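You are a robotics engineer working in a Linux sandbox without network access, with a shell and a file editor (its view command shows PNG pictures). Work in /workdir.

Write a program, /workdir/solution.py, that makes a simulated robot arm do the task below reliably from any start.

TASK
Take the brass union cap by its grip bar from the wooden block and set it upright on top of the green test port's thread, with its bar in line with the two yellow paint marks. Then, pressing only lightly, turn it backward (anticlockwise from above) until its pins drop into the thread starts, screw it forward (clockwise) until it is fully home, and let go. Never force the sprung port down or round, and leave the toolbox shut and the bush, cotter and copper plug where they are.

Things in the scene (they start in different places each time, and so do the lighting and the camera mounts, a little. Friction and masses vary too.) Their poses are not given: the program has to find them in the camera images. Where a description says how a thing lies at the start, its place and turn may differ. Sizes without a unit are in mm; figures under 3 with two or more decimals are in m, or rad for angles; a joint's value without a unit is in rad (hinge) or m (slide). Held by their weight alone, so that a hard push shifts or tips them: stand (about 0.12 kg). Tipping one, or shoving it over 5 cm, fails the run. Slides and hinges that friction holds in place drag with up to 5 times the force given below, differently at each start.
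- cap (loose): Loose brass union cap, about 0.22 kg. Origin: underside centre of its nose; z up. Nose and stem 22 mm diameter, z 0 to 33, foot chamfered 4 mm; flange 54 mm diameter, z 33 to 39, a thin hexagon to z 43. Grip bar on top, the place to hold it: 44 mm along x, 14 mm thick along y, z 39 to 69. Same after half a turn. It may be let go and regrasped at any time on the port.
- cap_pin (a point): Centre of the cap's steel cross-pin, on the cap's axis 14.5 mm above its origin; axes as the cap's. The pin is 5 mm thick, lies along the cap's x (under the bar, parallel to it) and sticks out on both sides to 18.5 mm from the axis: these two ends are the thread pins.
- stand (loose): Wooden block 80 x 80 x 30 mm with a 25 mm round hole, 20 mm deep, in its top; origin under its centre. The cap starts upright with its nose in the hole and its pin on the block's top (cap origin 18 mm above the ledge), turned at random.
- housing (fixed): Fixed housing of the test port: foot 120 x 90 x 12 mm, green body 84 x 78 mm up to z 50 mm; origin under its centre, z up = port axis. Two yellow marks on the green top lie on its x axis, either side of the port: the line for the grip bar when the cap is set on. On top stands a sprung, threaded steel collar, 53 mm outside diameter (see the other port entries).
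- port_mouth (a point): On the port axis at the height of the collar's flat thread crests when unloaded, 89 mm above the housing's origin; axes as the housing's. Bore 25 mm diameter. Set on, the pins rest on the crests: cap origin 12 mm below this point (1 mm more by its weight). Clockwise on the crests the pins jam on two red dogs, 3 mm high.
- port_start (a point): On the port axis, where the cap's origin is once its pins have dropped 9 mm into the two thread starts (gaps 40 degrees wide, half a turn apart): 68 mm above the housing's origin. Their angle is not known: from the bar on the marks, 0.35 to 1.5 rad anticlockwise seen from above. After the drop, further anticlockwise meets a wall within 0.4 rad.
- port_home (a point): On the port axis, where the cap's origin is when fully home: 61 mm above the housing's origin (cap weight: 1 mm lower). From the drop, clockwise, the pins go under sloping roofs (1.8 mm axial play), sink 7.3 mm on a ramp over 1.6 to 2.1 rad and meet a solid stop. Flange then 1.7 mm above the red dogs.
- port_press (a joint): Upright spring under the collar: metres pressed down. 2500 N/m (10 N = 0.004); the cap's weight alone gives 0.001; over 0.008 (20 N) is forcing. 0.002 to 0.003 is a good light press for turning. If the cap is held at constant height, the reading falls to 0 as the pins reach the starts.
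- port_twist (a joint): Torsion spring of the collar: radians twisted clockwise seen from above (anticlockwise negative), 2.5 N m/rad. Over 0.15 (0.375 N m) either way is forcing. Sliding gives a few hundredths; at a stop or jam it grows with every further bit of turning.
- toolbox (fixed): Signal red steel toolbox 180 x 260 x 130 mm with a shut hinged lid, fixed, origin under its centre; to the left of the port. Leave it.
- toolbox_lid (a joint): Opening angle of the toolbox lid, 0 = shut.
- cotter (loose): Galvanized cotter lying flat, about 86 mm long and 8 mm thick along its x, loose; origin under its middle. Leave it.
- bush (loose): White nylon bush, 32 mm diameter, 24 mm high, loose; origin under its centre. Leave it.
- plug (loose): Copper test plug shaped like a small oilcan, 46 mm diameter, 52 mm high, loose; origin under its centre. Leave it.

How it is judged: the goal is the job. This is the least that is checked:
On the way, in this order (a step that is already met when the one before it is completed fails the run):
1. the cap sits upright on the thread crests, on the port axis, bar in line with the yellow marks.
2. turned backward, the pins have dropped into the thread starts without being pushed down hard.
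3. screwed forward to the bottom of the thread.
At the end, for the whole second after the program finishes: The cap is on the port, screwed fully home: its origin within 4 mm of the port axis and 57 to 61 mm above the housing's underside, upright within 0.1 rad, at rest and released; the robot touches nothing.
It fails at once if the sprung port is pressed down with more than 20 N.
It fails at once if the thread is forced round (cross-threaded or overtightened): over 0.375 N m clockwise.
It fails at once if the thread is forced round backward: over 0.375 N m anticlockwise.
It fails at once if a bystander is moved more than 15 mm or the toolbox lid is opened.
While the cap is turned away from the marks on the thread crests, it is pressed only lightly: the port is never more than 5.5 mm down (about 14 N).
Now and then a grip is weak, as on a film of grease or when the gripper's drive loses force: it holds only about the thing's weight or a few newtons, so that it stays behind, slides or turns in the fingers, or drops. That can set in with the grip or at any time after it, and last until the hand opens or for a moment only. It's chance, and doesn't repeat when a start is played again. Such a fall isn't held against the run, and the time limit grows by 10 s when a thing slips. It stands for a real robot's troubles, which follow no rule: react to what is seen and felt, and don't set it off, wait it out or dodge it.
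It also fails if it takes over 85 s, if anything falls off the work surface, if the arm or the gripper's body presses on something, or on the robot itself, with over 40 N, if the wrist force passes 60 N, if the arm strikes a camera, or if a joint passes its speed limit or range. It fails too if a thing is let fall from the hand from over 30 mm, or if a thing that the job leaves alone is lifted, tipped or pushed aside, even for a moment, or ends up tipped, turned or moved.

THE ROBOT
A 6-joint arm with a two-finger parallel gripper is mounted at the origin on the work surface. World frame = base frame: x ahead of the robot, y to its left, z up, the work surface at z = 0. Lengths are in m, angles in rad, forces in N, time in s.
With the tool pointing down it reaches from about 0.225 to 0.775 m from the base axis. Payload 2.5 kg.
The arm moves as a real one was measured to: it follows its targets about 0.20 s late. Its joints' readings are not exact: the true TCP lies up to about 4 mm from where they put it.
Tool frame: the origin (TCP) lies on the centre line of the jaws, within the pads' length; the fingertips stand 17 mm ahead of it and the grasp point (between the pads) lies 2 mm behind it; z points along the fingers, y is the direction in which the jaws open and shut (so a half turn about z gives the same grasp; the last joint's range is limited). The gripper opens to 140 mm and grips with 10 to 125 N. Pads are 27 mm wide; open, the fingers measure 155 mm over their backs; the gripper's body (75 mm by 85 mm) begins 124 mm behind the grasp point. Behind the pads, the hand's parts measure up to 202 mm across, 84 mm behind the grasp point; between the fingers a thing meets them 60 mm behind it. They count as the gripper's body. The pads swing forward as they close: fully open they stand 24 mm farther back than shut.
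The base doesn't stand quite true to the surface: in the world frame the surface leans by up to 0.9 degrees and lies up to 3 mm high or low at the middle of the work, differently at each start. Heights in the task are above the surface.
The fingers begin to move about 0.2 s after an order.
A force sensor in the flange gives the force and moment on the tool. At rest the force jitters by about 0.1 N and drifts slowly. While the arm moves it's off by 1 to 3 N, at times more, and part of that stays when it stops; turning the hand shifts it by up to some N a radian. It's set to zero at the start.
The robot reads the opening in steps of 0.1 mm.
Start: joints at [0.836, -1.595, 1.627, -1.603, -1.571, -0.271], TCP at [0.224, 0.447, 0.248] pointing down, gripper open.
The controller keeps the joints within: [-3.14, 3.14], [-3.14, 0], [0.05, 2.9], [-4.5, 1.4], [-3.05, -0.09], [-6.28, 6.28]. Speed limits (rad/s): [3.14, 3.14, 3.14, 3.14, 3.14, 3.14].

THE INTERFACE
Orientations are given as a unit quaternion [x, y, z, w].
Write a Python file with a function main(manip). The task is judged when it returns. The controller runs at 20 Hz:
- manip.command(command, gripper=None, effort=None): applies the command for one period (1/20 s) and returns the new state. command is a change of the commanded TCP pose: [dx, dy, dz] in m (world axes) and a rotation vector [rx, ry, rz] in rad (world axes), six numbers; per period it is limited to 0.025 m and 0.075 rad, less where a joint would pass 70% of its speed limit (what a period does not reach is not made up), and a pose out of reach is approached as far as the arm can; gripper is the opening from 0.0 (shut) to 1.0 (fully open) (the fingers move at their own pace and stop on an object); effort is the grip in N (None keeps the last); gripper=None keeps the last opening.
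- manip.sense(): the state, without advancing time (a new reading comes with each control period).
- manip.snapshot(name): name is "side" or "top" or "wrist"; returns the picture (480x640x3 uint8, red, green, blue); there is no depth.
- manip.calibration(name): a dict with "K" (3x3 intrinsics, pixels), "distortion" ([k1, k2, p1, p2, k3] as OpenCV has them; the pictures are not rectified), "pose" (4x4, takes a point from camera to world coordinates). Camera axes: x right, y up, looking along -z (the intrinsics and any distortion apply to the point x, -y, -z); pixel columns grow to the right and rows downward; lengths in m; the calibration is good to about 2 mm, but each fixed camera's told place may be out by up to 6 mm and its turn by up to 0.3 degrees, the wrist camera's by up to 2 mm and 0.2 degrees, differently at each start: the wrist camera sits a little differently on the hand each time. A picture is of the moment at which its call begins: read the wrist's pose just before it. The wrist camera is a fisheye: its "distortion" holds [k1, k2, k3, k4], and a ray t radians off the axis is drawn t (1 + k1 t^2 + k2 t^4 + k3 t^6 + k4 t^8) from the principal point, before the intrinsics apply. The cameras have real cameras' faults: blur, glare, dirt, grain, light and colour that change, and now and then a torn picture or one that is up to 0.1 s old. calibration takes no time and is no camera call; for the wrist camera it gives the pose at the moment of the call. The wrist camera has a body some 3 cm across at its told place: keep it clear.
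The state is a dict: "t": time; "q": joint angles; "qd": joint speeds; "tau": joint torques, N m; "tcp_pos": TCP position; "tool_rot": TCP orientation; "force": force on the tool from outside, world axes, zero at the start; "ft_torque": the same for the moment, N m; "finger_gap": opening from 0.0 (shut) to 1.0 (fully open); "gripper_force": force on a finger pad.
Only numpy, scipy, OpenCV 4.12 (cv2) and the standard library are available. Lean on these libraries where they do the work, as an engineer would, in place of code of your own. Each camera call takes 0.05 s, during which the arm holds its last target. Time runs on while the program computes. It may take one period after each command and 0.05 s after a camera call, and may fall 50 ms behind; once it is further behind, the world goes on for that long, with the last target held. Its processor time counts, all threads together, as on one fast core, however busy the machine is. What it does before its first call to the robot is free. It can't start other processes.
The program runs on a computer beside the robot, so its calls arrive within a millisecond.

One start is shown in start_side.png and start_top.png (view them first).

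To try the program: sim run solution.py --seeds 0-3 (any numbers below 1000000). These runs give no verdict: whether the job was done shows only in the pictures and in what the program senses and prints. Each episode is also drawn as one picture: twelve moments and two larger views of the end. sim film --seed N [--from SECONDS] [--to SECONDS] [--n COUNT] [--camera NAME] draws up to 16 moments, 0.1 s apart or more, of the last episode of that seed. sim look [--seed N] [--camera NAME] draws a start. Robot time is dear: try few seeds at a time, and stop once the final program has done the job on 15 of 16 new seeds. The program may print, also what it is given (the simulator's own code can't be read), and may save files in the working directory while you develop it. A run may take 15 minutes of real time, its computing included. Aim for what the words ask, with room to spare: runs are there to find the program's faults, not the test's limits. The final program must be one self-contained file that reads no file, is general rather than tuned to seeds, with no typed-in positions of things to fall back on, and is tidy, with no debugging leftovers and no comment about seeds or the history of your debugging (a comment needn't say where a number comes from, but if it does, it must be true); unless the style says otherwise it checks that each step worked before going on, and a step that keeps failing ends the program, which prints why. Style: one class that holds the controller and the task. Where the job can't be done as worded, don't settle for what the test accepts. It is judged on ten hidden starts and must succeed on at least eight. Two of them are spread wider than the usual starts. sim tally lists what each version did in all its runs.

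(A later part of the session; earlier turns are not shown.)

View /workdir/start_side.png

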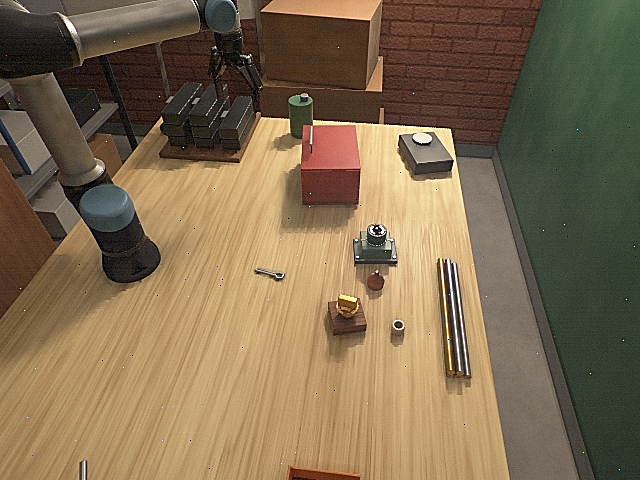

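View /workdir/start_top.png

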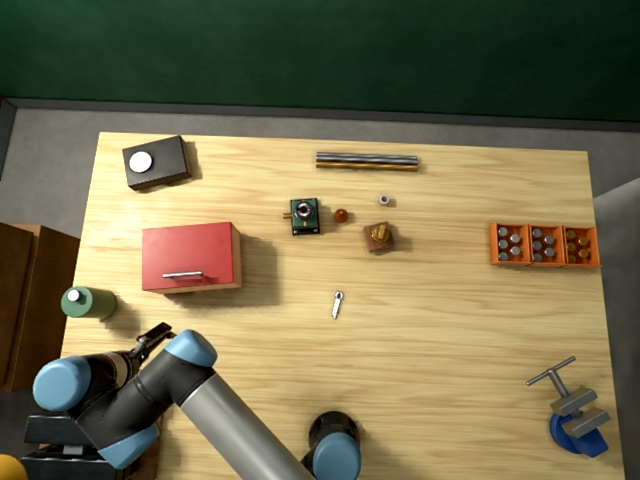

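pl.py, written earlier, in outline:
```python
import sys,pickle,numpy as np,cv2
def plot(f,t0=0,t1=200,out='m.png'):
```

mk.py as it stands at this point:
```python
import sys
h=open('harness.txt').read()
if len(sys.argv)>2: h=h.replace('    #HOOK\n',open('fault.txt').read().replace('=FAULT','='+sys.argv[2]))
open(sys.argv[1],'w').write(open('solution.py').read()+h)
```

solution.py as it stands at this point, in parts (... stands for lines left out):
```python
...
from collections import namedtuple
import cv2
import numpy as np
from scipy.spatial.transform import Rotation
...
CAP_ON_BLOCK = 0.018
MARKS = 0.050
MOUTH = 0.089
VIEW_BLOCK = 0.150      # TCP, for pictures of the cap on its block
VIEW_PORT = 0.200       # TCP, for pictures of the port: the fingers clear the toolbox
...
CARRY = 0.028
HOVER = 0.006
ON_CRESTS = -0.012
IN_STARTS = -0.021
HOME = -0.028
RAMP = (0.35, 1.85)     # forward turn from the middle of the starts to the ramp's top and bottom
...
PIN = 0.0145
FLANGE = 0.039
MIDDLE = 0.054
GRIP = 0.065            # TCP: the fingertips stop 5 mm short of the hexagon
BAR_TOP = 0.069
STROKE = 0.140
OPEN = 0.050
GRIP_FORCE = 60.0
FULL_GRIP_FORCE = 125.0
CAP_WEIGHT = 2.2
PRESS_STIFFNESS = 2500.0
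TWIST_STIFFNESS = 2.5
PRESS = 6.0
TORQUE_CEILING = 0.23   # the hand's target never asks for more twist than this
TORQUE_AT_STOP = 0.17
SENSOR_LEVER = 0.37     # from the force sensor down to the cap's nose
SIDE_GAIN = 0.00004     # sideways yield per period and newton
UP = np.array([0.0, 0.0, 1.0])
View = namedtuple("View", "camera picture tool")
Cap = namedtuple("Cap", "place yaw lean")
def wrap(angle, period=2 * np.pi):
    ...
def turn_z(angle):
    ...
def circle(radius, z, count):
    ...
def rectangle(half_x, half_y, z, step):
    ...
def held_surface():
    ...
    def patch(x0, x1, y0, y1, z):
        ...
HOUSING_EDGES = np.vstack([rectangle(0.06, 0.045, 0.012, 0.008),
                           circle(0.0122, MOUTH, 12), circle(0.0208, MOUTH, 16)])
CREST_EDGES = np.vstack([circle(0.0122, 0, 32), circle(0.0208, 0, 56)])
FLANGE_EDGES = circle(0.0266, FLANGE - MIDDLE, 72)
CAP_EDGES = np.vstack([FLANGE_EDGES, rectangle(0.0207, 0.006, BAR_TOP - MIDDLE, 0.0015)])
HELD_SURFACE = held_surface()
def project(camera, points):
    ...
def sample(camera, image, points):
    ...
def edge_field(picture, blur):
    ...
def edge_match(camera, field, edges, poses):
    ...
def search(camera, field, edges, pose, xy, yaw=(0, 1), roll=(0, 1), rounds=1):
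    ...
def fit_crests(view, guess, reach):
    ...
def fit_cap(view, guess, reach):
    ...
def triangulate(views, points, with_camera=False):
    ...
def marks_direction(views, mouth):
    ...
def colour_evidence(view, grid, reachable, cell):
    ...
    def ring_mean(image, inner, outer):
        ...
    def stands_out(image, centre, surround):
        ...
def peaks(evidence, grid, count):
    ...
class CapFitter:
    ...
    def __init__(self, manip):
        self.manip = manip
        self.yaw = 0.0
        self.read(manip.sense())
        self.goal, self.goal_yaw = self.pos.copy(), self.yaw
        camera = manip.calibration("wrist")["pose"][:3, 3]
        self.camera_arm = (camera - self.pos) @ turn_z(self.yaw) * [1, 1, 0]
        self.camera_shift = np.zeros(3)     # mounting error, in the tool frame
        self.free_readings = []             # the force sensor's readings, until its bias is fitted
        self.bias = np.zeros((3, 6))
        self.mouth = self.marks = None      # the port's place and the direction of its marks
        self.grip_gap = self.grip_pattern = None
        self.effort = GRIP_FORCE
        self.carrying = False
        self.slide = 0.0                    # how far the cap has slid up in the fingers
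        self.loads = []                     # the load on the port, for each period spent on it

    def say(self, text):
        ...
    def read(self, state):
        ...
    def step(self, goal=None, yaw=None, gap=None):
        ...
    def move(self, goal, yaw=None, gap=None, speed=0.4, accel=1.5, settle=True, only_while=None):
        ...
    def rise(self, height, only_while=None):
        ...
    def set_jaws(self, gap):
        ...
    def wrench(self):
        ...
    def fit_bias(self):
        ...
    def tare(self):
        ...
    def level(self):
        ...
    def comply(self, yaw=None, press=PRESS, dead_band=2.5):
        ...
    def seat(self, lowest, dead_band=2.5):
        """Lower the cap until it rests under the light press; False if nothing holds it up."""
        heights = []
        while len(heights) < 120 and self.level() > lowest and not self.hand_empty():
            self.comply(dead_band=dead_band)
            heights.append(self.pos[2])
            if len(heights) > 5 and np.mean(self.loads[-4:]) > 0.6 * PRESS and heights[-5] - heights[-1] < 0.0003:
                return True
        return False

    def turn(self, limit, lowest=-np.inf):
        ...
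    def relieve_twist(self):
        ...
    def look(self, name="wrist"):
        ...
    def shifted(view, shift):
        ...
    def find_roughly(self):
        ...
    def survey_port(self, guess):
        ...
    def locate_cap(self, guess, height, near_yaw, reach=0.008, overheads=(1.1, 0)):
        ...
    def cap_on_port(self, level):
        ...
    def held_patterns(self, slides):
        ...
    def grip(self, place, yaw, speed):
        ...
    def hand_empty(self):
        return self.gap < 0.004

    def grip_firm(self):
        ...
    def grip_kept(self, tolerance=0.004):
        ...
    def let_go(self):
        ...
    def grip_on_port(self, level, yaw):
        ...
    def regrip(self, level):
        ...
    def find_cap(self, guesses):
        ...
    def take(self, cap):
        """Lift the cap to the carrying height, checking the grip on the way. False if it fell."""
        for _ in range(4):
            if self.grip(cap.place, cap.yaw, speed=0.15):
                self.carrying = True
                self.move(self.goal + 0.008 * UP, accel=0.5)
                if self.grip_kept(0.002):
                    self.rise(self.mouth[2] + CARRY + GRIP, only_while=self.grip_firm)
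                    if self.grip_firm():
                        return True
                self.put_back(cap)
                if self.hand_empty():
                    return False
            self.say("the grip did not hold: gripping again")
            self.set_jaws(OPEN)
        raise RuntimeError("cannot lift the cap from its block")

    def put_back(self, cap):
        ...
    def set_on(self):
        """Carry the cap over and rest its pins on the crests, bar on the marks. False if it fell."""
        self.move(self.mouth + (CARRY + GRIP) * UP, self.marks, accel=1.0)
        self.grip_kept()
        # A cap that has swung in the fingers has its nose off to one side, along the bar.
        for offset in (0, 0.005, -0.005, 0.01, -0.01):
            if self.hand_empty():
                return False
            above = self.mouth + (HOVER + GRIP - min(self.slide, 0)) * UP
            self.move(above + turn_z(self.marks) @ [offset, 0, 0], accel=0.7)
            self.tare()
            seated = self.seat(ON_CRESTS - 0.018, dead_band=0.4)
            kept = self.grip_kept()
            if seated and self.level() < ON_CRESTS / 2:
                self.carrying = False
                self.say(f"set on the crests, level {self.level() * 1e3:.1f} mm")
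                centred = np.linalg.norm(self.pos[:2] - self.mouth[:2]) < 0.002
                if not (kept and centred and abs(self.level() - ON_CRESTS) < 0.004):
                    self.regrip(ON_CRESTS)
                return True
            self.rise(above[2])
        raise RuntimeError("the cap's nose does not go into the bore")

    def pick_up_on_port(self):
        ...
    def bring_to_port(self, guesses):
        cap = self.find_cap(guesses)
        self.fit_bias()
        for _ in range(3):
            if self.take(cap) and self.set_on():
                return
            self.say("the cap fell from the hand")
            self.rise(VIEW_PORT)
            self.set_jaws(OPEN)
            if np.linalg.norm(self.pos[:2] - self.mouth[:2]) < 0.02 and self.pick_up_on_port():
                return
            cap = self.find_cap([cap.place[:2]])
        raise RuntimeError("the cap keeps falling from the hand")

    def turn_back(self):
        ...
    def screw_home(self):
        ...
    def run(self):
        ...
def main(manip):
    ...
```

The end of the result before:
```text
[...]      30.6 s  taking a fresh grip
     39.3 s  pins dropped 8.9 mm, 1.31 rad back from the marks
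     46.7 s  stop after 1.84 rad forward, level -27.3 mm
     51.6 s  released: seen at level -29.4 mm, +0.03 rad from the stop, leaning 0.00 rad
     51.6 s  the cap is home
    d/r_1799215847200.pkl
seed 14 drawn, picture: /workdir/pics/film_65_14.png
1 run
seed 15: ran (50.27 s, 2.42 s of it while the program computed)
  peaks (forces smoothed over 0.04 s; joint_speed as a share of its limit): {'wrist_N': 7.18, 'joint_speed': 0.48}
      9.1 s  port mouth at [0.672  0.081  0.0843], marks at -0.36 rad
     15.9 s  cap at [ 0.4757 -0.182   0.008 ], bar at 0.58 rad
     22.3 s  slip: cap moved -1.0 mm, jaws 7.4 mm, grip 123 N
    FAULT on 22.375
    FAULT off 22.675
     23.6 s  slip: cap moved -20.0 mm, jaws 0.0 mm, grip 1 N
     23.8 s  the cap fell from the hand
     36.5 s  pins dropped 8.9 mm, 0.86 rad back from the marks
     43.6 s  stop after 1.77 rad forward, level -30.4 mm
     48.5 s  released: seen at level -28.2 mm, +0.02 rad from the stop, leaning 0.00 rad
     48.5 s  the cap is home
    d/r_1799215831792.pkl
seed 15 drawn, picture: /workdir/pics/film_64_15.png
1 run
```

```bash
cd /workdir; python3 -c "
import pickle,numpy as np,glob
from pl import *
np.set_printoptions(precision=2,suppress=True,linewidth=200)
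for f,a,b,k in (('d/r_1799215805752.pkl',17.6,27,3),('d/r_1799215831792.pkl',18,22.4,2),('d/r_1799215847200.pkl',27,31,3)):
  L,D,S=pickle.load(open(f,'rb'));print(f)
  print(L[(L[:,0]>a)&(L[:,0]<b)][::k,[0,3,9,10,11,14,15,16]]*[1,1e3,1,1,1,1,1e3,1])
pics('d/r_1799215805752.pkl',9)"
```

View /workdir/n.png

```text
d/r_1799215805752.pkl
[[ 17.66  90.48  -0.07  -0.15  -2.56   0.01  11.17  58.43]
 [ 17.81  92.47  -0.3   -0.48  -3.26  -0.01  11.17  58.43]
 [ 17.96 104.01   1.02  -0.25  -1.94  -0.02  11.17  58.43]
 [ 18.11 125.18  -0.14  -1.24  -2.81  -0.01  13.86   1.73]
 [ 18.26 145.86   0.48   0.19   1.87   0.02  14.01   0.  ]
 [ 18.41 140.66   0.28  -0.19   1.9    0.01  14.01   0.  ]
 [ 18.56 120.42  -0.15  -0.81   0.22  -0.    14.01   0.  ]
 [ 18.71 108.74   0.9    0.03   0.49  -0.01  14.01   0.  ]
 [ 18.86 105.59   0.17   0.09   0.49  -0.    14.01   0.  ]
 [ 19.01 104.86   0.44  -0.02   0.75  -0.    14.01   0.  ]
 [ 19.16 104.6    0.14   0.08   0.78  -0.01  14.01   0.  ]
 [ 19.31 104.05   0.12   0.24   0.69   0.    14.01   0.  ]
 [ 19.46 103.35   0.34   0.22   0.74  -0.01  14.01   0.  ]
 [ 19.61 102.61   0.03   0.3    0.51   0.01  14.01   0.  ]
 [ 19.76 101.87   0.37  -0.21   0.54  -0.01  14.01   0.  ]
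 [ 19.91 101.11   0.36  -0.09   0.38  -0.01  14.01   0.  ]
 [ 20.06 100.36  -0.     0.23   0.63   0.    14.01   0.  ]
 [ 20.21  99.62   0.41   0.03   0.65  -0.01  14.01   0.  ]
 [ 20.36  98.87   0.15   0.25   0.51  -0.01  14.01   0.  ]
 [ 20.51  98.12   0.44   0.25   0.49  -0.    14.01   0.  ]
 [ 20.66  97.36   0.27   0.42   0.37   0.    14.01   0.  ]
 [ 20.81  96.61   0.2   -0.     0.11  -0.    14.01   0.  ]
 [ 20.96  95.87   0.33   0.1    0.47   0.02  14.01   0.  ]
 [ 21.11  95.11   0.08  -0.16   0.39   0.    14.01   0.  ]
 [ 21.26  94.37   0.14  -0.06   0.42  -0.    14.01   0.  ]
 [ 21.41  93.61   0.04   0.21   0.52  -0.    14.01   0.  ]
 [ 21.56  92.87  -0.    -0.31   0.14  -0.02  14.01   0.  ]
 [ 21.71  92.12  -0.06  -0.3    0.59  -0.    14.01   0.  ]
 [ 21.86  91.37   0.11  -0.22   0.53   0.    14.01   0.  ]
 [ 22.01  90.61   0.16   0.03   0.46  -0.    14.01   0.  ]
 [ 22.16  89.87   0.06   0.16   0.41   0.01  14.01   0.  ]
 [ 22.31  89.11  -0.15   0.05   0.44   0.02  14.01   0.  ]
 [ 22.46  88.37   0.44  -0.04   0.41  -0.    14.01   0.  ]
 [ 22.61  87.62   0.14  -0.41   0.29  -0.    14.01   0.  ]
 [ 22.76  86.87   0.06  -0.36   0.15   0.    14.01   0.  ]
 [ 22.91  86.12   0.09  -0.14   0.47   0.02  14.01   0.  ]
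 [ 23.06  85.37  -0.1   -0.37   0.63   0.01  14.01   0.  ]
 [ 23.21  84.62  -0.33  -0.26   0.45  -0.01  14.01   0.  ]
 [ 23.36  83.86  -0.2   -0.26   0.63   0.    14.01   0.  ]
 [ 23.51  83.21   0.    -0.28   0.29   0.    14.01   0.  ]
 [ 23.66  83.45  -0.03  -0.19   0.21  -0.    14.01   0.  ]
 [ 23.81  83.58   0.14  -0.     0.19  -0.02  23.69   0.  ]
 [ 23.96  83.61   0.48   1.2    0.53   0.01  33.52   0.66]
 [ 24.11  83.78   0.09   1.19   2.94  -0.01  43.36   1.57]
 [ 24.26  83.75   0.3    0.62   1.97   0.01  49.91   1.01]
 [ 24.41  83.72   0.05   0.86   2.39   0.01  50.06   1.19]
 [ 24.56  83.39  -0.38   1.03   6.22  -0.02  50.06   2.9 ]
 [ 24.71  83.26  -0.62   1.25   7.87  -0.04  50.06   3.48]
 [ 24.86  83.23  -0.57   1.31   8.25  -0.04  50.06   3.62]
 [ 25.01  83.22  -0.66   1.39   8.12  -0.04  50.06   3.65]
 [ 25.16  83.23  -0.7    1.36   8.33  -0.04  50.06   3.65]
 [ 25.31  83.22  -0.74   1.32   8.18  -0.03  50.06   3.65]
 [ 25.46  82.98   0.3    1.17   4.21  -0.    36.65   2.07]
 [ 25.61  82.66   0.15   0.18   0.33   0.01  22.95   0.  ]
 [ 25.76  82.7    0.06  -1.62   0.1   -0.01   9.39   1.59]
 [ 25.91  82.95  -0.89  -0.     4.99   0.03   3.13  49.79]
 [ 26.06  84.37  -0.67  11.85  28.28   0.05   0.3   15.44]
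 [ 26.36  84.4   -0.34  11.35  27.87   0.04   0.15  15.1 ]
 [ 26.51  84.4   -0.43  11.48  27.68   0.03   0.15  15.1 ]
 [ 26.66  83.53   0.19   2.49  10.56   0.    13.56   6.17]
 [ 26.81  82.68   0.34   1.33   0.25   0.02  27.12   0.53]
 [ 26.96  82.85   0.21   1.7    3.26   0.01  40.68   1.69]]
d/r_1799215831792.pkl
[[ 18.02  73.    -0.04   0.07   0.5    0.01  27.56   0.  ]
 [ 18.12  73.    -0.01  -0.17   0.47   0.01  18.48   0.  ]
 [ 18.23  73.15  -0.47  -0.67   2.87  -0.    11.32  58.34]
 [ 18.32  73.17  -0.11  -0.45   2.82  -0.01  11.32  58.43]
 [ 18.57  73.2    0.12  -0.62   1.86  -0.01  11.32  58.42]
 [ 18.68  73.64   0.08  -0.15  -1.74  -0.02  11.32  58.4 ]
 [ 18.77  75.47  -0.13  -0.    -1.9    0.01  11.32  58.41]
 [ 18.88  77.94  -0.34   0.19  -2.14  -0.01  11.32  58.41]
 [ 18.98  79.63  -0.34  -0.6   -2.01   0.    11.32  58.41]
 [ 19.07  80.37  -0.26  -0.14  -2.08   0.01  11.32  58.41]
 [ 19.18  80.67  -0.04  -0.3   -2.43  -0.01  11.32  58.41]
 [ 19.43  80.82  -0.32   0.    -2.19   0.01  11.32  58.41]
 [ 19.52  81.39   0.15   0.29  -3.07   0.01  11.32  58.41]
 [ 19.62  85.13   0.04  -0.1   -2.86  -0.    11.32  58.41]
 [ 19.73  93.71  -0.08   0.23  -3.26   0.    11.32  58.41]
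 [ 19.82 106.64  -0.62  -0.07  -2.08   0.    11.32  58.41]
 [ 19.93 122.41  -0.64  -0.22  -2.17   0.    11.32  58.41]
 [ 20.02 139.02  -0.39  -0.39  -1.74   0.01  11.32  58.42]
 [ 20.12 154.31   0.12   0.05  -1.47   0.01  11.32  58.42]
 [ 20.23 166.04   0.26  -0.17  -1.6   -0.02  11.32  58.42]
 [ 20.32 172.64  -0.09   0.19  -1.2   -0.01  11.32  58.42]
 [ 20.43 175.41  -0.76  -0.72  -1.97   0.    11.32  58.42]
 [ 20.52 176.44  -1.01  -0.62  -1.26   0.01  11.32  58.42]
 [ 20.62 176.93   0.06  -0.73  -1.32   0.01  11.32  58.42]
 [ 20.73 177.14  -0.6   -0.5   -2.07   0.02  11.32  58.42]
 [ 20.82 177.27   0.23  -0.26  -1.32   0.    11.32  58.41]
 [ 20.93 177.39   0.2   -0.7   -1.94  -0.01  11.32  58.4 ]
 [ 21.02 177.49   0.42   1.32  -2.13  -0.    11.32  58.47]
 [ 21.12 177.57  -1.14  -1.3   -2.53   0.01  13.41  14.59]
 [ 21.23 177.58   0.43  -0.6   -2.88  -0.01   7.45 122.48]
 [ 21.32 177.59  -0.95  -0.72  -1.44  -0.02   7.45 122.5 ]
 [ 21.43 177.52   1.06   1.38  -2.65  -0.     7.45 122.52]
 [ 21.52 177.39   0.26   1.15  -1.58  -0.01   7.45 122.56]
 [ 21.62 177.22   0.58   0.32  -1.93  -0.02   7.45 122.58]
 [ 21.73 177.06   0.45   0.49  -2.25  -0.     7.45 122.58]
 [ 21.82 177.01  -0.01   0.56  -2.13  -0.     7.45 122.59]
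 [ 21.93 176.99  -0.21   0.15  -2.06  -0.01   7.45 122.59]
 [ 22.02 177.02  -0.56  -0.3   -1.87  -0.01   7.45 122.59]
 [ 22.12 177.03  -0.42  -0.52  -1.96  -0.01   7.45 122.59]
 [ 22.23 177.04  -0.43  -0.53  -1.92  -0.     7.45 122.59]]
d/r_1799215847200.pkl
[[ 27.17 139.05  -0.44   0.22   2.21  -0.    13.56   8.43]
 [ 27.32 138.54   0.09   0.56   2.9   -0.01  13.56   7.89]
 [ 27.47 137.86   0.2    0.29   2.88  -0.    13.71   7.89]
 [ 27.62 137.22   0.09   0.59   3.16  -0.    13.71   7.89]
 [ 27.77 136.63  -0.45   0.56   3.26  -0.    13.71   7.89]
 [ 27.92 136.05  -0.56   0.49   3.19   0.    13.71   7.89]
 [ 28.07 135.46  -0.33   0.23   3.1   -0.02  13.71   7.89]
 [ 28.22 134.88  -0.17   0.51   3.32   0.    13.71   7.89]
 [ 28.37 134.31  -0.52   0.32   3.52  -0.01  13.71   7.89]
 [ 28.52 133.78  -0.42   0.43   3.43   0.01  13.71   7.89]
 [ 28.67 133.24  -0.3    0.51   3.33   0.    13.71   7.89]
 [ 28.82 132.67  -0.18   0.24   3.23  -0.01  13.71   7.89]
 [ 28.97 132.14  -0.28   0.41   3.28  -0.02  13.71   7.89]
 [ 29.12 131.58  -0.1    0.64   3.26  -0.    13.71   7.89]
 [ 29.27 131.01  -0.3    0.35   3.42  -0.    13.71   7.89]
 [ 29.42 130.47  -0.01   0.3    3.18   0.    13.71   7.89]
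 [ 29.57 129.91  -0.1    0.35   3.73  -0.01  13.71   7.92]
 [ 29.72 129.5   -0.35   0.83   4.37  -0.01  13.71   7.97]
 [ 29.87 129.23  -0.75   0.47   4.92   0.    13.71   7.95]
 [ 30.02 129.1   -0.92   0.54   5.1    0.    13.71   7.92]
 [ 30.17 129.05  -0.78   0.62   5.31   0.01  13.71   7.9 ]
 [ 30.32 129.03  -0.87   0.59   5.39  -0.    13.71   7.89]
 [ 30.47 129.02  -0.74   0.67   5.46   0.    13.71   7.89]
 [ 30.62 129.02  -0.82   0.58   5.42  -0.    13.71   7.88]
 [ 30.77 129.56  -0.19   0.35   3.74  -0.    13.71   7.51]
 [ 30.92 130.05  -0.07   0.37   2.99   0.    13.71   6.69]]
```

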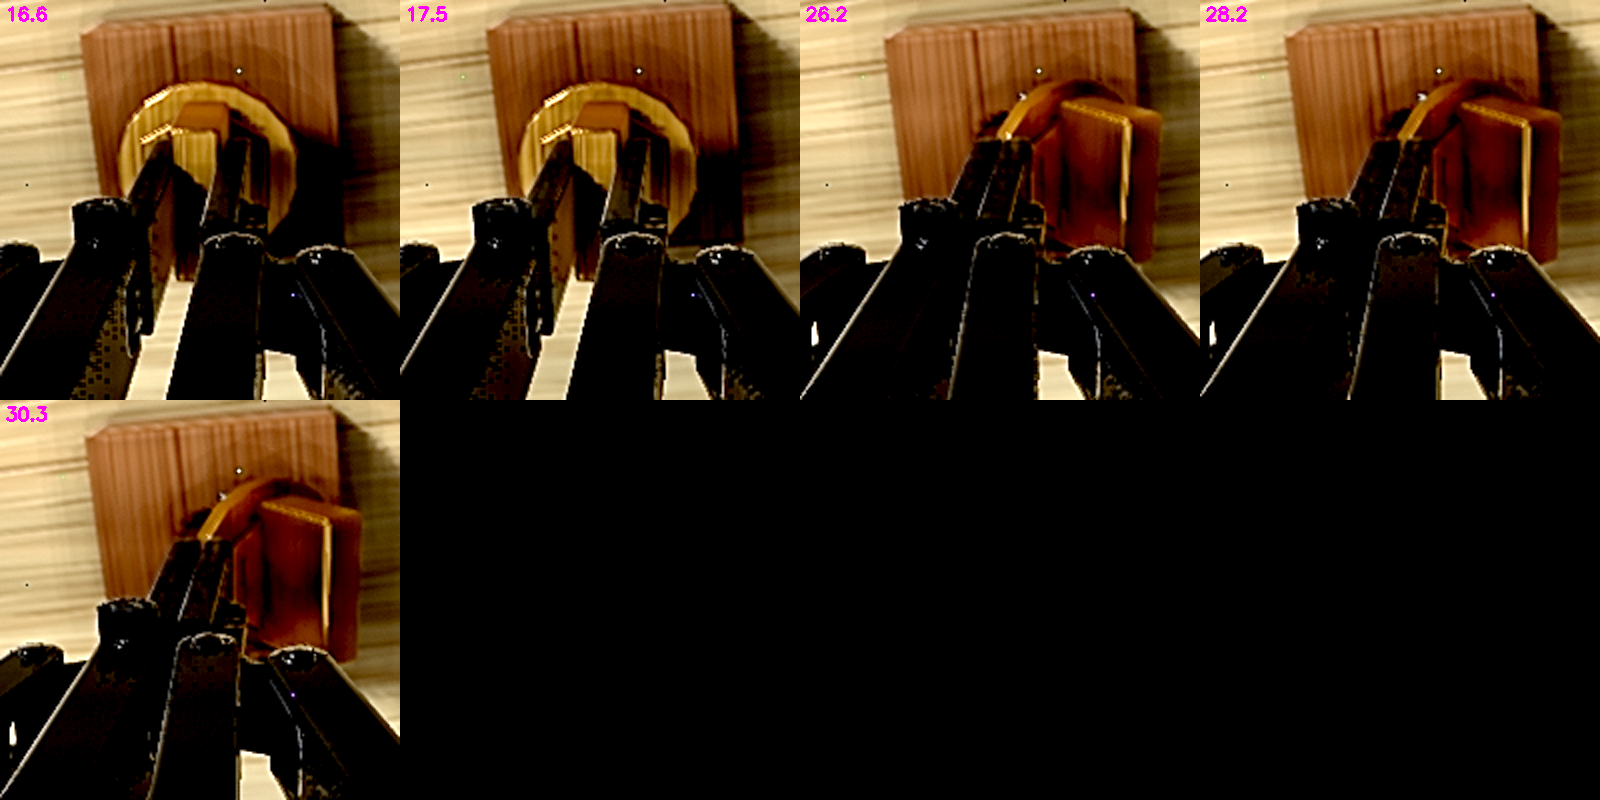

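```bash
cd /workdir; python3 - <<'E'
s=open('solution.py').read()
def sub(a,b):
    global s
    assert a in s,a
    s=s.replace(a,b)
sub('''                self.put_back(cap)
                if self.hand_empty():
                    return False
''','''                self.put_back(cap)
            if self.hand_empty():
                return False
''')
sub('''        return self.gap < 0.004
''','''        return self.gap < 0.004 or self.state["gripper_force"] < 0.2
''')
sub('''        while len(heights) < 120 and self.level() > lowest and not self.hand_empty():
''','''        while len(heights) < 120 and self.level() > lowest:
            if self.hand_empty() or not (self.carrying or self.grip_firm()):
                break
''')
sub('''        """Lower the cap until it rests under the light press; False if nothing holds it up."""''','''        """Lower the cap until it rests under the light press; False if it does not come to rest."""''')
sub('''        self.carrying = False
        self.slide''','''        self.carrying = False               # while so, a weakening grip is answered with full force
        self.slide''')
sub('''            self.say("the cap fell from the hand")
            self.rise(VIEW_PORT)
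''','''            self.say("the cap is not in the hand")
            self.rise(VIEW_PORT)
''')
sub('''        # A cap that has swung in the fingers has its nose off to one side, along the bar.
        for offset in (0, 0.005, -0.005, 0.01, -0.01):
            if self.hand_empty():
                return False
''','''        # A cap that has swung in the fingers has its nose off to one side, along the bar.
        for offset in (0, 0.005, -0.005, 0.01, -0.01):
            if self.hand_empty():
                return False
''')
open('solution.py','w').write(s)
E
python3 mk.py f1.py "('take',3.25,0.04,'drive',14.0)"; python3 mk.py f2.py "('take',2.9,99,'drive',15.0)"
(for i in 1 2; do sim run f$i.py --seeds $((i+11)) > o$i.txt & done; wait); cat o[1-2].txt | grep -v -e printed -e drawn; sed -n '/^class/,$p' solution.py
```

```text
seed 12: ran (49.34 s, 1.59 s of it while the program computed)
  peaks (forces smoothed over 0.04 s; joint_speed as a share of its limit): {'wrist_N': 4.05, 'joint_speed': 0.43}
      8.7 s  port mouth at [0.4767 0.0532 0.088 ], marks at -0.27 rad
     14.3 s  cap at [ 0.478  -0.16    0.0173], bar at -0.10 rad
    FAULT on 17.5417
    FAULT off 17.5917
     22.7 s  the grip did not hold: gripping again
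     32.0 s  set on the crests, level -13.0 mm
     35.7 s  pins dropped 9.0 mm, 0.70 rad back from the marks
     42.7 s  stop after 1.82 rad forward, level -29.2 mm
     47.7 s  released: seen at level -29.4 mm, +0.03 rad from the stop, leaning 0.00 rad
     47.7 s  the cap is home
    d/r_1799215952662.pkl
1 run
seed 13: ran (51.44 s, 2.89 s of it while the program computed)
  peaks (forces smoothed over 0.04 s; joint_speed as a share of its limit): {'wrist_N': 3.77, 'joint_speed': 0.43}
      9.0 s  port mouth at [0.6505 0.1158 0.0854], marks at -0.19 rad
     15.2 s  cap at [ 0.679  -0.1355  0.0128], bar at 0.14 rad
    FAULT on 18.1833
     18.5 s  slip: cap moved -6.5 mm, jaws 15.0 mm, grip 0 N
     18.7 s  the cap is not in the hand
    FAULT off 19.5833
     24.6 s  cap at [ 0.6786 -0.1355  0.0121], bar at 0.13 rad
     34.7 s  set on the crests, level -12.9 mm
     37.9 s  pins dropped 8.9 mm, 0.59 rad back from the marks
     44.9 s  stop after 1.83 rad forward, level -29.1 mm
     49.7 s  released: seen at level -28.6 mm, +0.02 rad from the stop, leaning 0.00 rad
     49.7 s  the cap is home
    d/r_1799215957721.pkl
1 run
class CapFitter:
    """The arm's controller and the steps of the job. A step that keeps failing raises RuntimeError."""

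    def __init__(self, manip):
        self.manip = manip
        self.yaw = 0.0
        self.read(manip.sense())
        self.goal, self.goal_yaw = self.pos.copy(), self.yaw
        camera = manip.calibration("wrist")["pose"][:3, 3]
        self.camera_arm = (camera - self.pos) @ turn_z(self.yaw) * [1, 1, 0]
        self.camera_shift = np.zeros(3)     # mounting error, in the tool frame
        self.free_readings = []             # the force sensor's readings, until its bias is fitted
        self.bias = np.zeros((3, 6))
        self.mouth = self.marks = None      # the port's place and the direction of its marks
        self.grip_gap = self.grip_pattern = None
        self.effort = GRIP_FORCE
        self.carrying = False               # while so, a weakening grip is answered with full force
        self.slide = 0.0                    # how far the cap has slid up in the fingers
        self.loads = []                     # the load on the port, for each period spent on it

    def say(self, text):
        print(f"{self.state['t']:5.1f} s  {text}")

    # ------------------------------------------------------------ motion

    def read(self, state):
        self.state = state
        self.pos = np.array(state["tcp_pos"])
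        self.tool = Rotation.from_quat(state["tool_rot"]).as_matrix()
        self.yaw += wrap(np.arctan2(self.tool[1, 0], self.tool[0, 0]) - self.yaw)
        self.raw_wrench = np.r_[state["force"], state["ft_torque"]]
        self.gap = state["finger_gap"] * STROKE

    def step(self, goal=None, yaw=None, gap=None):
        """One control period towards the given targets; those not given are kept."""
        shift = np.zeros(3) if goal is None else goal - self.goal
        shift *= min(1, 0.024 / (np.linalg.norm(shift) + 1e-12))
        turn = 0.0 if yaw is None else np.clip(yaw - self.goal_yaw, -0.074, 0.074)
        self.goal, self.goal_yaw = self.goal + shift, self.goal_yaw + turn
        if self.carrying and not self.grip_firm():
            self.effort = FULL_GRIP_FORCE
        self.read(self.manip.command(np.r_[shift, 0, 0, turn], None if gap is None else gap / STROKE, self.effort))
        if self.free_readings is not None:
            self.free_readings.append(np.r_[self.yaw, self.raw_wrench])

    def move(self, goal, yaw=None, gap=None, speed=0.4, accel=1.5, settle=True, only_while=None):
        """Smooth straight move, broken off if only_while() turns false."""
        start, start_yaw = self.goal, self.goal_yaw
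        yaw = start_yaw if yaw is None else yaw
        distance = np.linalg.norm(goal - start)
        duration = max(1.5 * distance / speed, np.sqrt(6 * distance / accel), 1.1 * abs(yaw - start_yaw), 0.1)
        for u in np.linspace(0, 1, int(np.ceil(duration * 20)) + 1)[1:]:
            if only_while and not only_while():
                return
            u = u * u * (3 - 2 * u)
            self.step(start + u * (goal - start), start_yaw + u * (yaw - start_yaw), gap)
        if not settle:
            return
        for _ in range(14):
            self.step()
            if np.linalg.norm(self.pos - goal) < 0.0003 and abs(self.yaw - yaw) < 0.0015:
                return
        if np.linalg.norm(self.pos - goal) > 0.002:
            # The controller cut the move short, so count on from where the arm is.
            self.goal, self.goal_yaw = self.pos.copy(), self.yaw

    def rise(self, height, only_while=None):
        self.move(np.r_[self.goal[:2], height], speed=0.2, accel=1.0, settle=False, only_while=only_while)

    def set_jaws(self, gap):
        """Open or close gently, and wait for the fingers to stop."""
        self.effort, self.carrying = GRIP_FORCE, False
        for opening in np.linspace(self.gap, gap, 12)[1:]:
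            self.step(gap=opening)
        gaps = []
        for _ in range(30):
            self.step()
            gaps.append(self.gap)
            if len(gaps) > 2 and np.ptp(gaps[-3:]) < 0.00025:
                break

    # ------------------------------------------------------------ feel

    def wrench(self):
        return self.raw_wrench - np.array([1, np.cos(self.yaw), np.sin(self.yaw)]) @ self.bias

    def fit_bias(self):
        """The sensor's offset turns with the hand: fit it to the readings of the free moves so far."""
        data = np.array(self.free_readings)
        basis = np.c_[np.ones(len(data)), np.cos(data[:, 0]), np.sin(data[:, 0])]
        self.bias = np.linalg.lstsq(basis, data[:, 1:], rcond=None)[0]
        self.free_readings = None

    def tare(self):
        """Zero the sensor with the cap hanging free, so that it reads the load on the port."""
        readings = []
        for _ in range(5):
            self.step()
            readings.append(self.wrench())
        self.bias[0] += np.median(readings, 0)

    def level(self):
        """The held cap's level, allowing for the port's spring."""
        return self.pos[2] - GRIP + self.slide - self.mouth[2] + self.wrench()[2] / PRESS_STIFFNESS

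    def comply(self, yaw=None, press=PRESS, dead_band=2.5):
        """One period of pressing lightly on the port and yielding sideways.

        Targets are set from the measured pose and the spring's rate, so that the arm's lag
        cannot build up force. The side force comes from the moments, which are less noisy.
        """
        wrench = self.wrench()
        self.loads.append(wrench[2])
        side = np.array([-wrench[4], wrench[3]]) / SENSOR_LEVER
        side *= max(0, 1 - dead_band / (np.linalg.norm(side) + 1e-9))
        z = self.pos[2] + (wrench[2] - press) / PRESS_STIFFNESS
        self.step(self.goal + np.r_[np.clip(side * SIDE_GAIN, -0.0003, 0.0003), 0.6 * (z - self.goal[2])], yaw)

    def seat(self, lowest, dead_band=2.5):
        """Lower the cap until it rests under the light press; False if it does not come to rest."""
        heights = []
        while len(heights) < 120 and self.level() > lowest:
            if self.hand_empty() or not (self.carrying or self.grip_firm()):
                break
            self.comply(dead_band=dead_band)
            heights.append(self.pos[2])
            if len(heights) > 5 and np.mean(self.loads[-4:]) > 0.6 * PRESS and heights[-5] - heights[-1] < 0.0003:
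                return True
        return False

    def turn(self, limit, lowest=-np.inf):
        """Turn towards a yaw under the light press. Returns "stop", "slip", "drop" or "limit"."""
        direction = np.sign(limit - self.yaw)
        torques = [0.0]
        for _ in range(300):
            torques.append(-direction * self.wrench()[5])
            if np.mean(torques[-2:]) > TORQUE_AT_STOP:
                self.relieve_twist()
                return "stop"
            if not self.grip_firm():
                self.say("slip: the grip has gone weak")
                self.relieve_twist()
                return "slip"
            if self.level() < lowest:
                return "drop"
            left = direction * (limit - self.yaw)
            if left < 0.01:
                break
            self.comply(self.yaw + direction * min(0.08, left, (TORQUE_CEILING - torques[-1]) / TWIST_STIFFNESS))
        return "limit"

    def relieve_twist(self):
        """Let the collar's spring unwind with the cap, without unscrewing it."""
        for _ in range(12):
            torque = self.wrench()[5]
            self.comply(self.yaw + (torque - np.clip(torque, -0.025, 0.025)) / TWIST_STIFFNESS)

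    # ------------------------------------------------------------ sight

    def look(self, name="wrist"):
        """The median of three pictures, against grain and torn frames."""
        first = self.manip.snapshot(name)
        self.read(self.manip.sense())
        camera = self.manip.calibration(name)
        second, third = self.manip.snapshot(name), self.manip.snapshot(name)
        view = View(camera, np.clip(first, np.minimum(second, third), np.maximum(second, third)), self.tool)
        return self.shifted(view, self.camera_shift) if name == "wrist" else view

    @staticmethod
    def shifted(view, shift):
        pose = np.array(view.camera["pose"])
        pose[:3, 3] += view.tool @ shift
        return view._replace(camera={**view.camera, "pose": pose})

    def find_roughly(self):
        """Likely places of the port and of the cap within reach, best first."""
        cell = 0.004
        x, y = np.meshgrid(np.arange(0.15, 0.9, cell), np.arange(-0.8, 0.8, cell))
        grid = np.dstack([x, y, np.full_like(x, MARKS)])
        reachable = (np.hypot(x, y) < 0.79) & (x > 0.225)
        top, side = self.look("top"), self.look("side")
        port_map, cap_map = (reachable * (colour_evidence(top, grid, reachable, cell) + 0.02)
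                             * (colour_evidence(side, grid, reachable, cell) + 0.06))
        field, ports = edge_field(top.picture, 0.8), []
        for colour, place in peaks(port_map, grid, 4):
            pose, _ = search(top.camera, field, HOUSING_EDGES, np.r_[place, 0, 0, 0], (0.028, 15), (np.pi / 2, 15))
            pose, outline = search(top.camera, field, HOUSING_EDGES, pose, (0.003, 5), (0.12, 5))
            ports.append((colour * outline ** 3, pose[:2]))
        ports = [place for _, place in sorted(ports, key=lambda port: -port[0])]
        near_port = np.exp(-(np.linalg.norm(grid[..., :2] - ports[0], axis=2) / 0.7) ** 2)
        return ports, [place for _, place in peaks(cap_map * near_port, grid, 3)]

    def survey_port(self, guess):
        """Measure the port, its marks and the camera's mounting error from four sides."""
        views, points = [], []
        centre = np.r_[guess, MOUTH]
        for yaw, overhead in ((np.pi / 2, 0), (0, 1), (0, 0), (-np.pi / 2, 0)):
            self.move(np.r_[centre[:2], VIEW_PORT] - overhead * self.camera_arm, yaw, gap=0.07)
            views.append(self.look())
            centre, score = fit_crests(views[-1], centre, 0.008 if points else 0.04)
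            if score < 0.55:
                self.say(f"no thread crests seen (match {score:.2f})")
                return False
            points.append(centre)
        mouth, shift, error = triangulate(views, points, with_camera=True)
        shift = np.r_[shift, 0]
        marks, contrast = marks_direction([self.shifted(view, shift) for view in views], mouth)
        if error > 0.001 or contrast < 0.12:
            self.say(f"port unclear (views differ by {error * 1e3:.1f} mm, marks' contrast {contrast:.2f})")
            return False
        self.mouth, self.marks, self.camera_shift = mouth, marks, shift
        self.say(f"port mouth at {mouth.round(4)}, marks at {marks:.2f} rad")
        return True

    def locate_cap(self, guess, height, near_yaw, reach=0.008, overheads=(1.1, 0)):
        """Measure a standing cap from several places, ending above it; None if it is not clear.

        Of the bar's two directions, the one closer to near_yaw is given.
        """
        views, poses, scores = [], [], []
        middle, yaw = guess + MIDDLE * UP, self.goal_yaw
        for overhead in overheads:
            self.move(np.r_[middle[:2], height] - overhead * turn_z(yaw) @ self.camera_arm, yaw, gap=OPEN)
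            views.append(self.look())
            pose, score = fit_cap(views[-1], middle, 0.008 if poses else reach)
            if score < 0.45:
                self.say(f"no standing cap seen (match {score:.2f})")
                return None
            poses.append(pose)
            scores.append(score)
            middle, yaw = pose[:3], near_yaw + wrap(pose[3] - near_yaw, np.pi)
        poses = np.array(poses)
        middle, _, error = triangulate(views, poses[:, :3])
        turns = wrap(poses[:, 3] - yaw, np.pi)
        if np.mean(scores) < 0.65 or error > 0.0015 or np.ptp(turns) > 0.15:
            self.say(f"cap unclear (match {np.mean(scores):.2f}, views differ by {error * 1e3:.1f} mm)")
            return None
        axis = Rotation.from_euler("ZX", poses[:, 3:]).apply(UP).mean(0)
        place = middle - (MIDDLE - PIN) * axis - PIN * UP
        return Cap(place, yaw + turns.mean(), np.linalg.norm(axis[:2]))

    def cap_on_port(self, level):
        """Lift the open hand and measure the cap that stands on the port; None if there is none."""
        self.rise(VIEW_PORT)
        for overheads in ((1.1, 0), (0.7, 0.35, 0)):
            cap = self.locate_cap(self.mouth + level * UP, VIEW_PORT, self.goal_yaw, 0.012, overheads)
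            if cap and np.linalg.norm(cap.place[:2] - self.mouth[:2]) < 0.005:
                return cap
        return None

    def held_patterns(self, slides):
        """The edge pattern on the held cap, for each of several slides in the fingers."""
        view = self.look()
        points = HELD_SURFACE @ turn_z(self.yaw).T + self.pos + (slides - GRIP)[:, None, None] * UP
        patterns = sample(view.camera, edge_field(view.picture, 1.0), points).reshape(len(slides), -1)
        return patterns / (np.linalg.norm(patterns, axis=1, keepdims=True) + 1e-9)

    # ------------------------------------------------------------ grip

    def grip(self, place, yaw, speed):
        """Close on the bar of a cap whose origin is at place, and note how it looks in the hand."""
        self.move(place + GRIP * UP, yaw, speed=speed)
        self.set_jaws(0)
        self.grip_gap, self.slide = self.gap, 0.0
        self.grip_pattern = self.held_patterns(np.zeros(1))[0]
        return self.gap < 0.016 and self.grip_firm()

    def hand_empty(self):
        return self.gap < 0.004 or self.state["gripper_force"] < 0.2

    def grip_firm(self):
        return (not self.hand_empty() and abs(self.gap - self.grip_gap) < 0.001
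                and self.state["gripper_force"] > 0.7 * GRIP_FORCE)

    def grip_kept(self, tolerance=0.004):
        """Measure the cap's slide since the grip; True if it is small and the grip is firm."""
        slides = np.arange(-0.022, 0.0111, 0.0005)
        match = self.held_patterns(slides) @ self.grip_pattern
        self.slide = slides[np.argmax(match + 0.05 * np.exp(-(slides / 0.003) ** 2))]
        if abs(self.slide) < tolerance and self.grip_firm():
            return True
        self.say(f"slip: cap moved {self.slide * 1e3:+.1f} mm, jaws {self.gap * 1e3:.1f} mm, "
                 f"grip {self.state['gripper_force']:.0f} N")
        return False

    def let_go(self):
        """Leave the cap's weight, and no other load, on the port and open."""
        for _ in range(8):
            self.comply(press=CAP_WEIGHT, dead_band=0.2)
        self.set_jaws(OPEN)

    def grip_on_port(self, level, yaw):
        for _ in range(3):
            if self.grip(self.mouth + (level - CAP_WEIGHT / PRESS_STIFFNESS) * UP, yaw, speed=0.06):
                return
            if self.gap > 0.02:     # closed on the hexagon
                level += 0.004
            self.set_jaws(OPEN)
        raise RuntimeError("cannot get a firm grip on the cap on the port")

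    def regrip(self, level):
        self.say("taking a fresh grip")
        self.let_go()
        self.grip_on_port(level, self.goal_yaw)

    # ------------------------------------------------------------ the job

    def find_cap(self, guesses):
        level = self.mouth[2] - MOUTH + CAP_ON_BLOCK
        for guess in guesses[:1] * 2 + guesses:
            cap = self.locate_cap(np.r_[guess, level], VIEW_BLOCK, self.marks, 0.035, (0, 1.1, 0))
            if cap:
                self.say(f"cap at {cap.place.round(4)}, bar at {cap.yaw:.2f} rad")
                return cap
            self.rise(VIEW_PORT)
        raise RuntimeError("no cap is to be seen standing on the block")

    def take(self, cap):
        """Lift the cap to the carrying height, checking the grip on the way. False if it fell."""
        for _ in range(4):
            if self.grip(cap.place, cap.yaw, speed=0.15):
                self.carrying = True
                self.move(self.goal + 0.008 * UP, accel=0.5)
                if self.grip_kept(0.002):
                    self.rise(self.mouth[2] + CARRY + GRIP, only_while=self.grip_firm)
                    if self.grip_firm():
                        return True
                self.put_back(cap)
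            if self.hand_empty():
                return False
            self.say("the grip did not hold: gripping again")
            self.set_jaws(OPEN)
        raise RuntimeError("cannot lift the cap from its block")

    def put_back(self, cap):
        """Lower a cap that may have slid far down the fingers until the block bears it."""
        gripped_at = cap.place[2] + GRIP
        if self.goal[2] > gripped_at + 0.022:
            self.move(np.r_[self.goal[:2], gripped_at + 0.022], speed=0.2, accel=2.0)
        hanging = self.wrench()[2]
        while self.goal[2] > gripped_at and self.wrench()[2] < hanging + 1.5 and not self.hand_empty():
            self.step(self.goal - 0.00025 * UP)
        self.step(np.r_[self.goal[:2], self.pos[2]])

    def set_on(self):
        """Carry the cap over and rest its pins on the crests, bar on the marks. False if it fell."""
        self.move(self.mouth + (CARRY + GRIP) * UP, self.marks, accel=1.0)
        self.grip_kept()
        # A cap that has swung in the fingers has its nose off to one side, along the bar.
        for offset in (0, 0.005, -0.005, 0.01, -0.01):
            if self.hand_empty():
                return False
            above = self.mouth + (HOVER + GRIP - min(self.slide, 0)) * UP
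            self.move(above + turn_z(self.marks) @ [offset, 0, 0], accel=0.7)
            self.tare()
            seated = self.seat(ON_CRESTS - 0.018, dead_band=0.4)
            kept = self.grip_kept()
            if seated and self.level() < ON_CRESTS / 2:
                self.carrying = False
                self.say(f"set on the crests, level {self.level() * 1e3:.1f} mm")
                centred = np.linalg.norm(self.pos[:2] - self.mouth[:2]) < 0.002
                if not (kept and centred and abs(self.level() - ON_CRESTS) < 0.004):
                    self.regrip(ON_CRESTS)
                return True
            self.rise(above[2])
        raise RuntimeError("the cap's nose does not go into the bore")

    def pick_up_on_port(self):
        """Take hold of a cap that has fallen into the bore and bring its bar to the marks."""
        cap = self.cap_on_port(ON_CRESTS)
        if cap is None:
            return False
        self.grip_on_port(ON_CRESTS, cap.yaw)
        self.seat(IN_STARTS)
        self.turn(self.marks)
        return True

    def bring_to_port(self, guesses):
        cap = self.find_cap(guesses)
        self.fit_bias()
        for _ in range(3):
            if self.take(cap) and self.set_on():
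                return
            self.say("the cap is not in the hand")
            self.rise(VIEW_PORT)
            self.set_jaws(OPEN)
            if np.linalg.norm(self.pos[:2] - self.mouth[:2]) < 0.02 and self.pick_up_on_port():
                return
            cap = self.find_cap([cap.place[:2]])
        raise RuntimeError("the cap keeps falling from the hand")

    def turn_back(self):
        """Turn anticlockwise until the pins have dropped into the thread starts."""
        for _ in range(5):
            self.seat(IN_STARTS - 0.008)
            before, first = self.level(), len(self.loads)
            event = self.turn(self.marks + 2.0, before - 0.004)
            if event != "slip":
                self.seat(IN_STARTS - 0.008)
            drop = before - self.level()
            # The hand also sinks if the cap slides up in the fingers, but then the port still bears it.
            hung_free = np.sum(np.array(self.loads[first:]) < CAP_WEIGHT / 2) >= 4
            kept = event != "slip" and self.grip_kept()
            if kept and hung_free and drop > 0.007:
                self.say(f"pins dropped {drop * 1e3:.1f} mm, {self.yaw - self.marks:.2f} rad back from the marks")
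                return
            if event == "stop":
                # This may be the wall behind the starts, with the drop missed in a slip: look.
                self.let_go()
                wall = self.yaw
                cap = self.cap_on_port(IN_STARTS)
                dropped = cap is not None and cap.place[2] - self.mouth[2] < (ON_CRESTS + IN_STARTS) / 2
                self.grip_on_port(IN_STARTS if dropped else ON_CRESTS, wall - 0.1)
                if dropped:
                    self.say("pins seen to be in the starts")
                    return
            elif not (kept and hung_free):
                self.regrip(ON_CRESTS)
        raise RuntimeError("the pins do not drop into the thread starts")

    def screw_home(self):
        """Turn clockwise to the stop, let go, and see that the cap stays there. False if it jams early."""
        start = self.yaw
        for _ in range(5):
            self.seat(HOME - 0.008)
            event = self.turn(start - 2.6)
            stop = self.yaw
            self.say(f"{event} after {start - stop:.2f} rad forward, level {self.level() * 1e3:.1f} mm")
            if event == "limit" or (event == "stop" and (start - stop < 1.5 or self.level() > IN_STARTS)):
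                return False
            if event == "slip" or not self.grip_kept():
                self.regrip(np.interp(start - stop, RAMP, (IN_STARTS, HOME)))
                continue
            self.let_go()
            cap = self.cap_on_port(HOME)
            if cap is None:
                raise RuntimeError("the released cap cannot be made out on the port")
            level = cap.place[2] - self.mouth[2]
            self.say(f"released: seen at level {level * 1e3:.1f} mm, {cap.yaw - stop:+.2f} rad from the stop, "
                     f"leaning {cap.lean:.2f} rad")
            if level < HOME + 0.005 and cap.yaw - stop < 0.08 and cap.lean < 0.08:
                return True
            self.grip_on_port(HOME, max(cap.yaw, stop))
        raise RuntimeError("the cap does not stay fully home")

    def run(self):
        ports, caps = self.find_roughly()
        if not any(self.survey_port(guess) for guess in ports[:1] + ports[:2]):
            raise RuntimeError("cannot find the port")
        self.bring_to_port(caps)
        for _ in range(2):
            self.turn_back()
            if self.screw_home():
                self.say("the cap is home")
                return
        raise RuntimeError("the pins do not follow the thread")


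def main(manip):
    try:
        CapFitter(manip).run()
    except RuntimeError as reason:
        print("Stopped:", reason)
```

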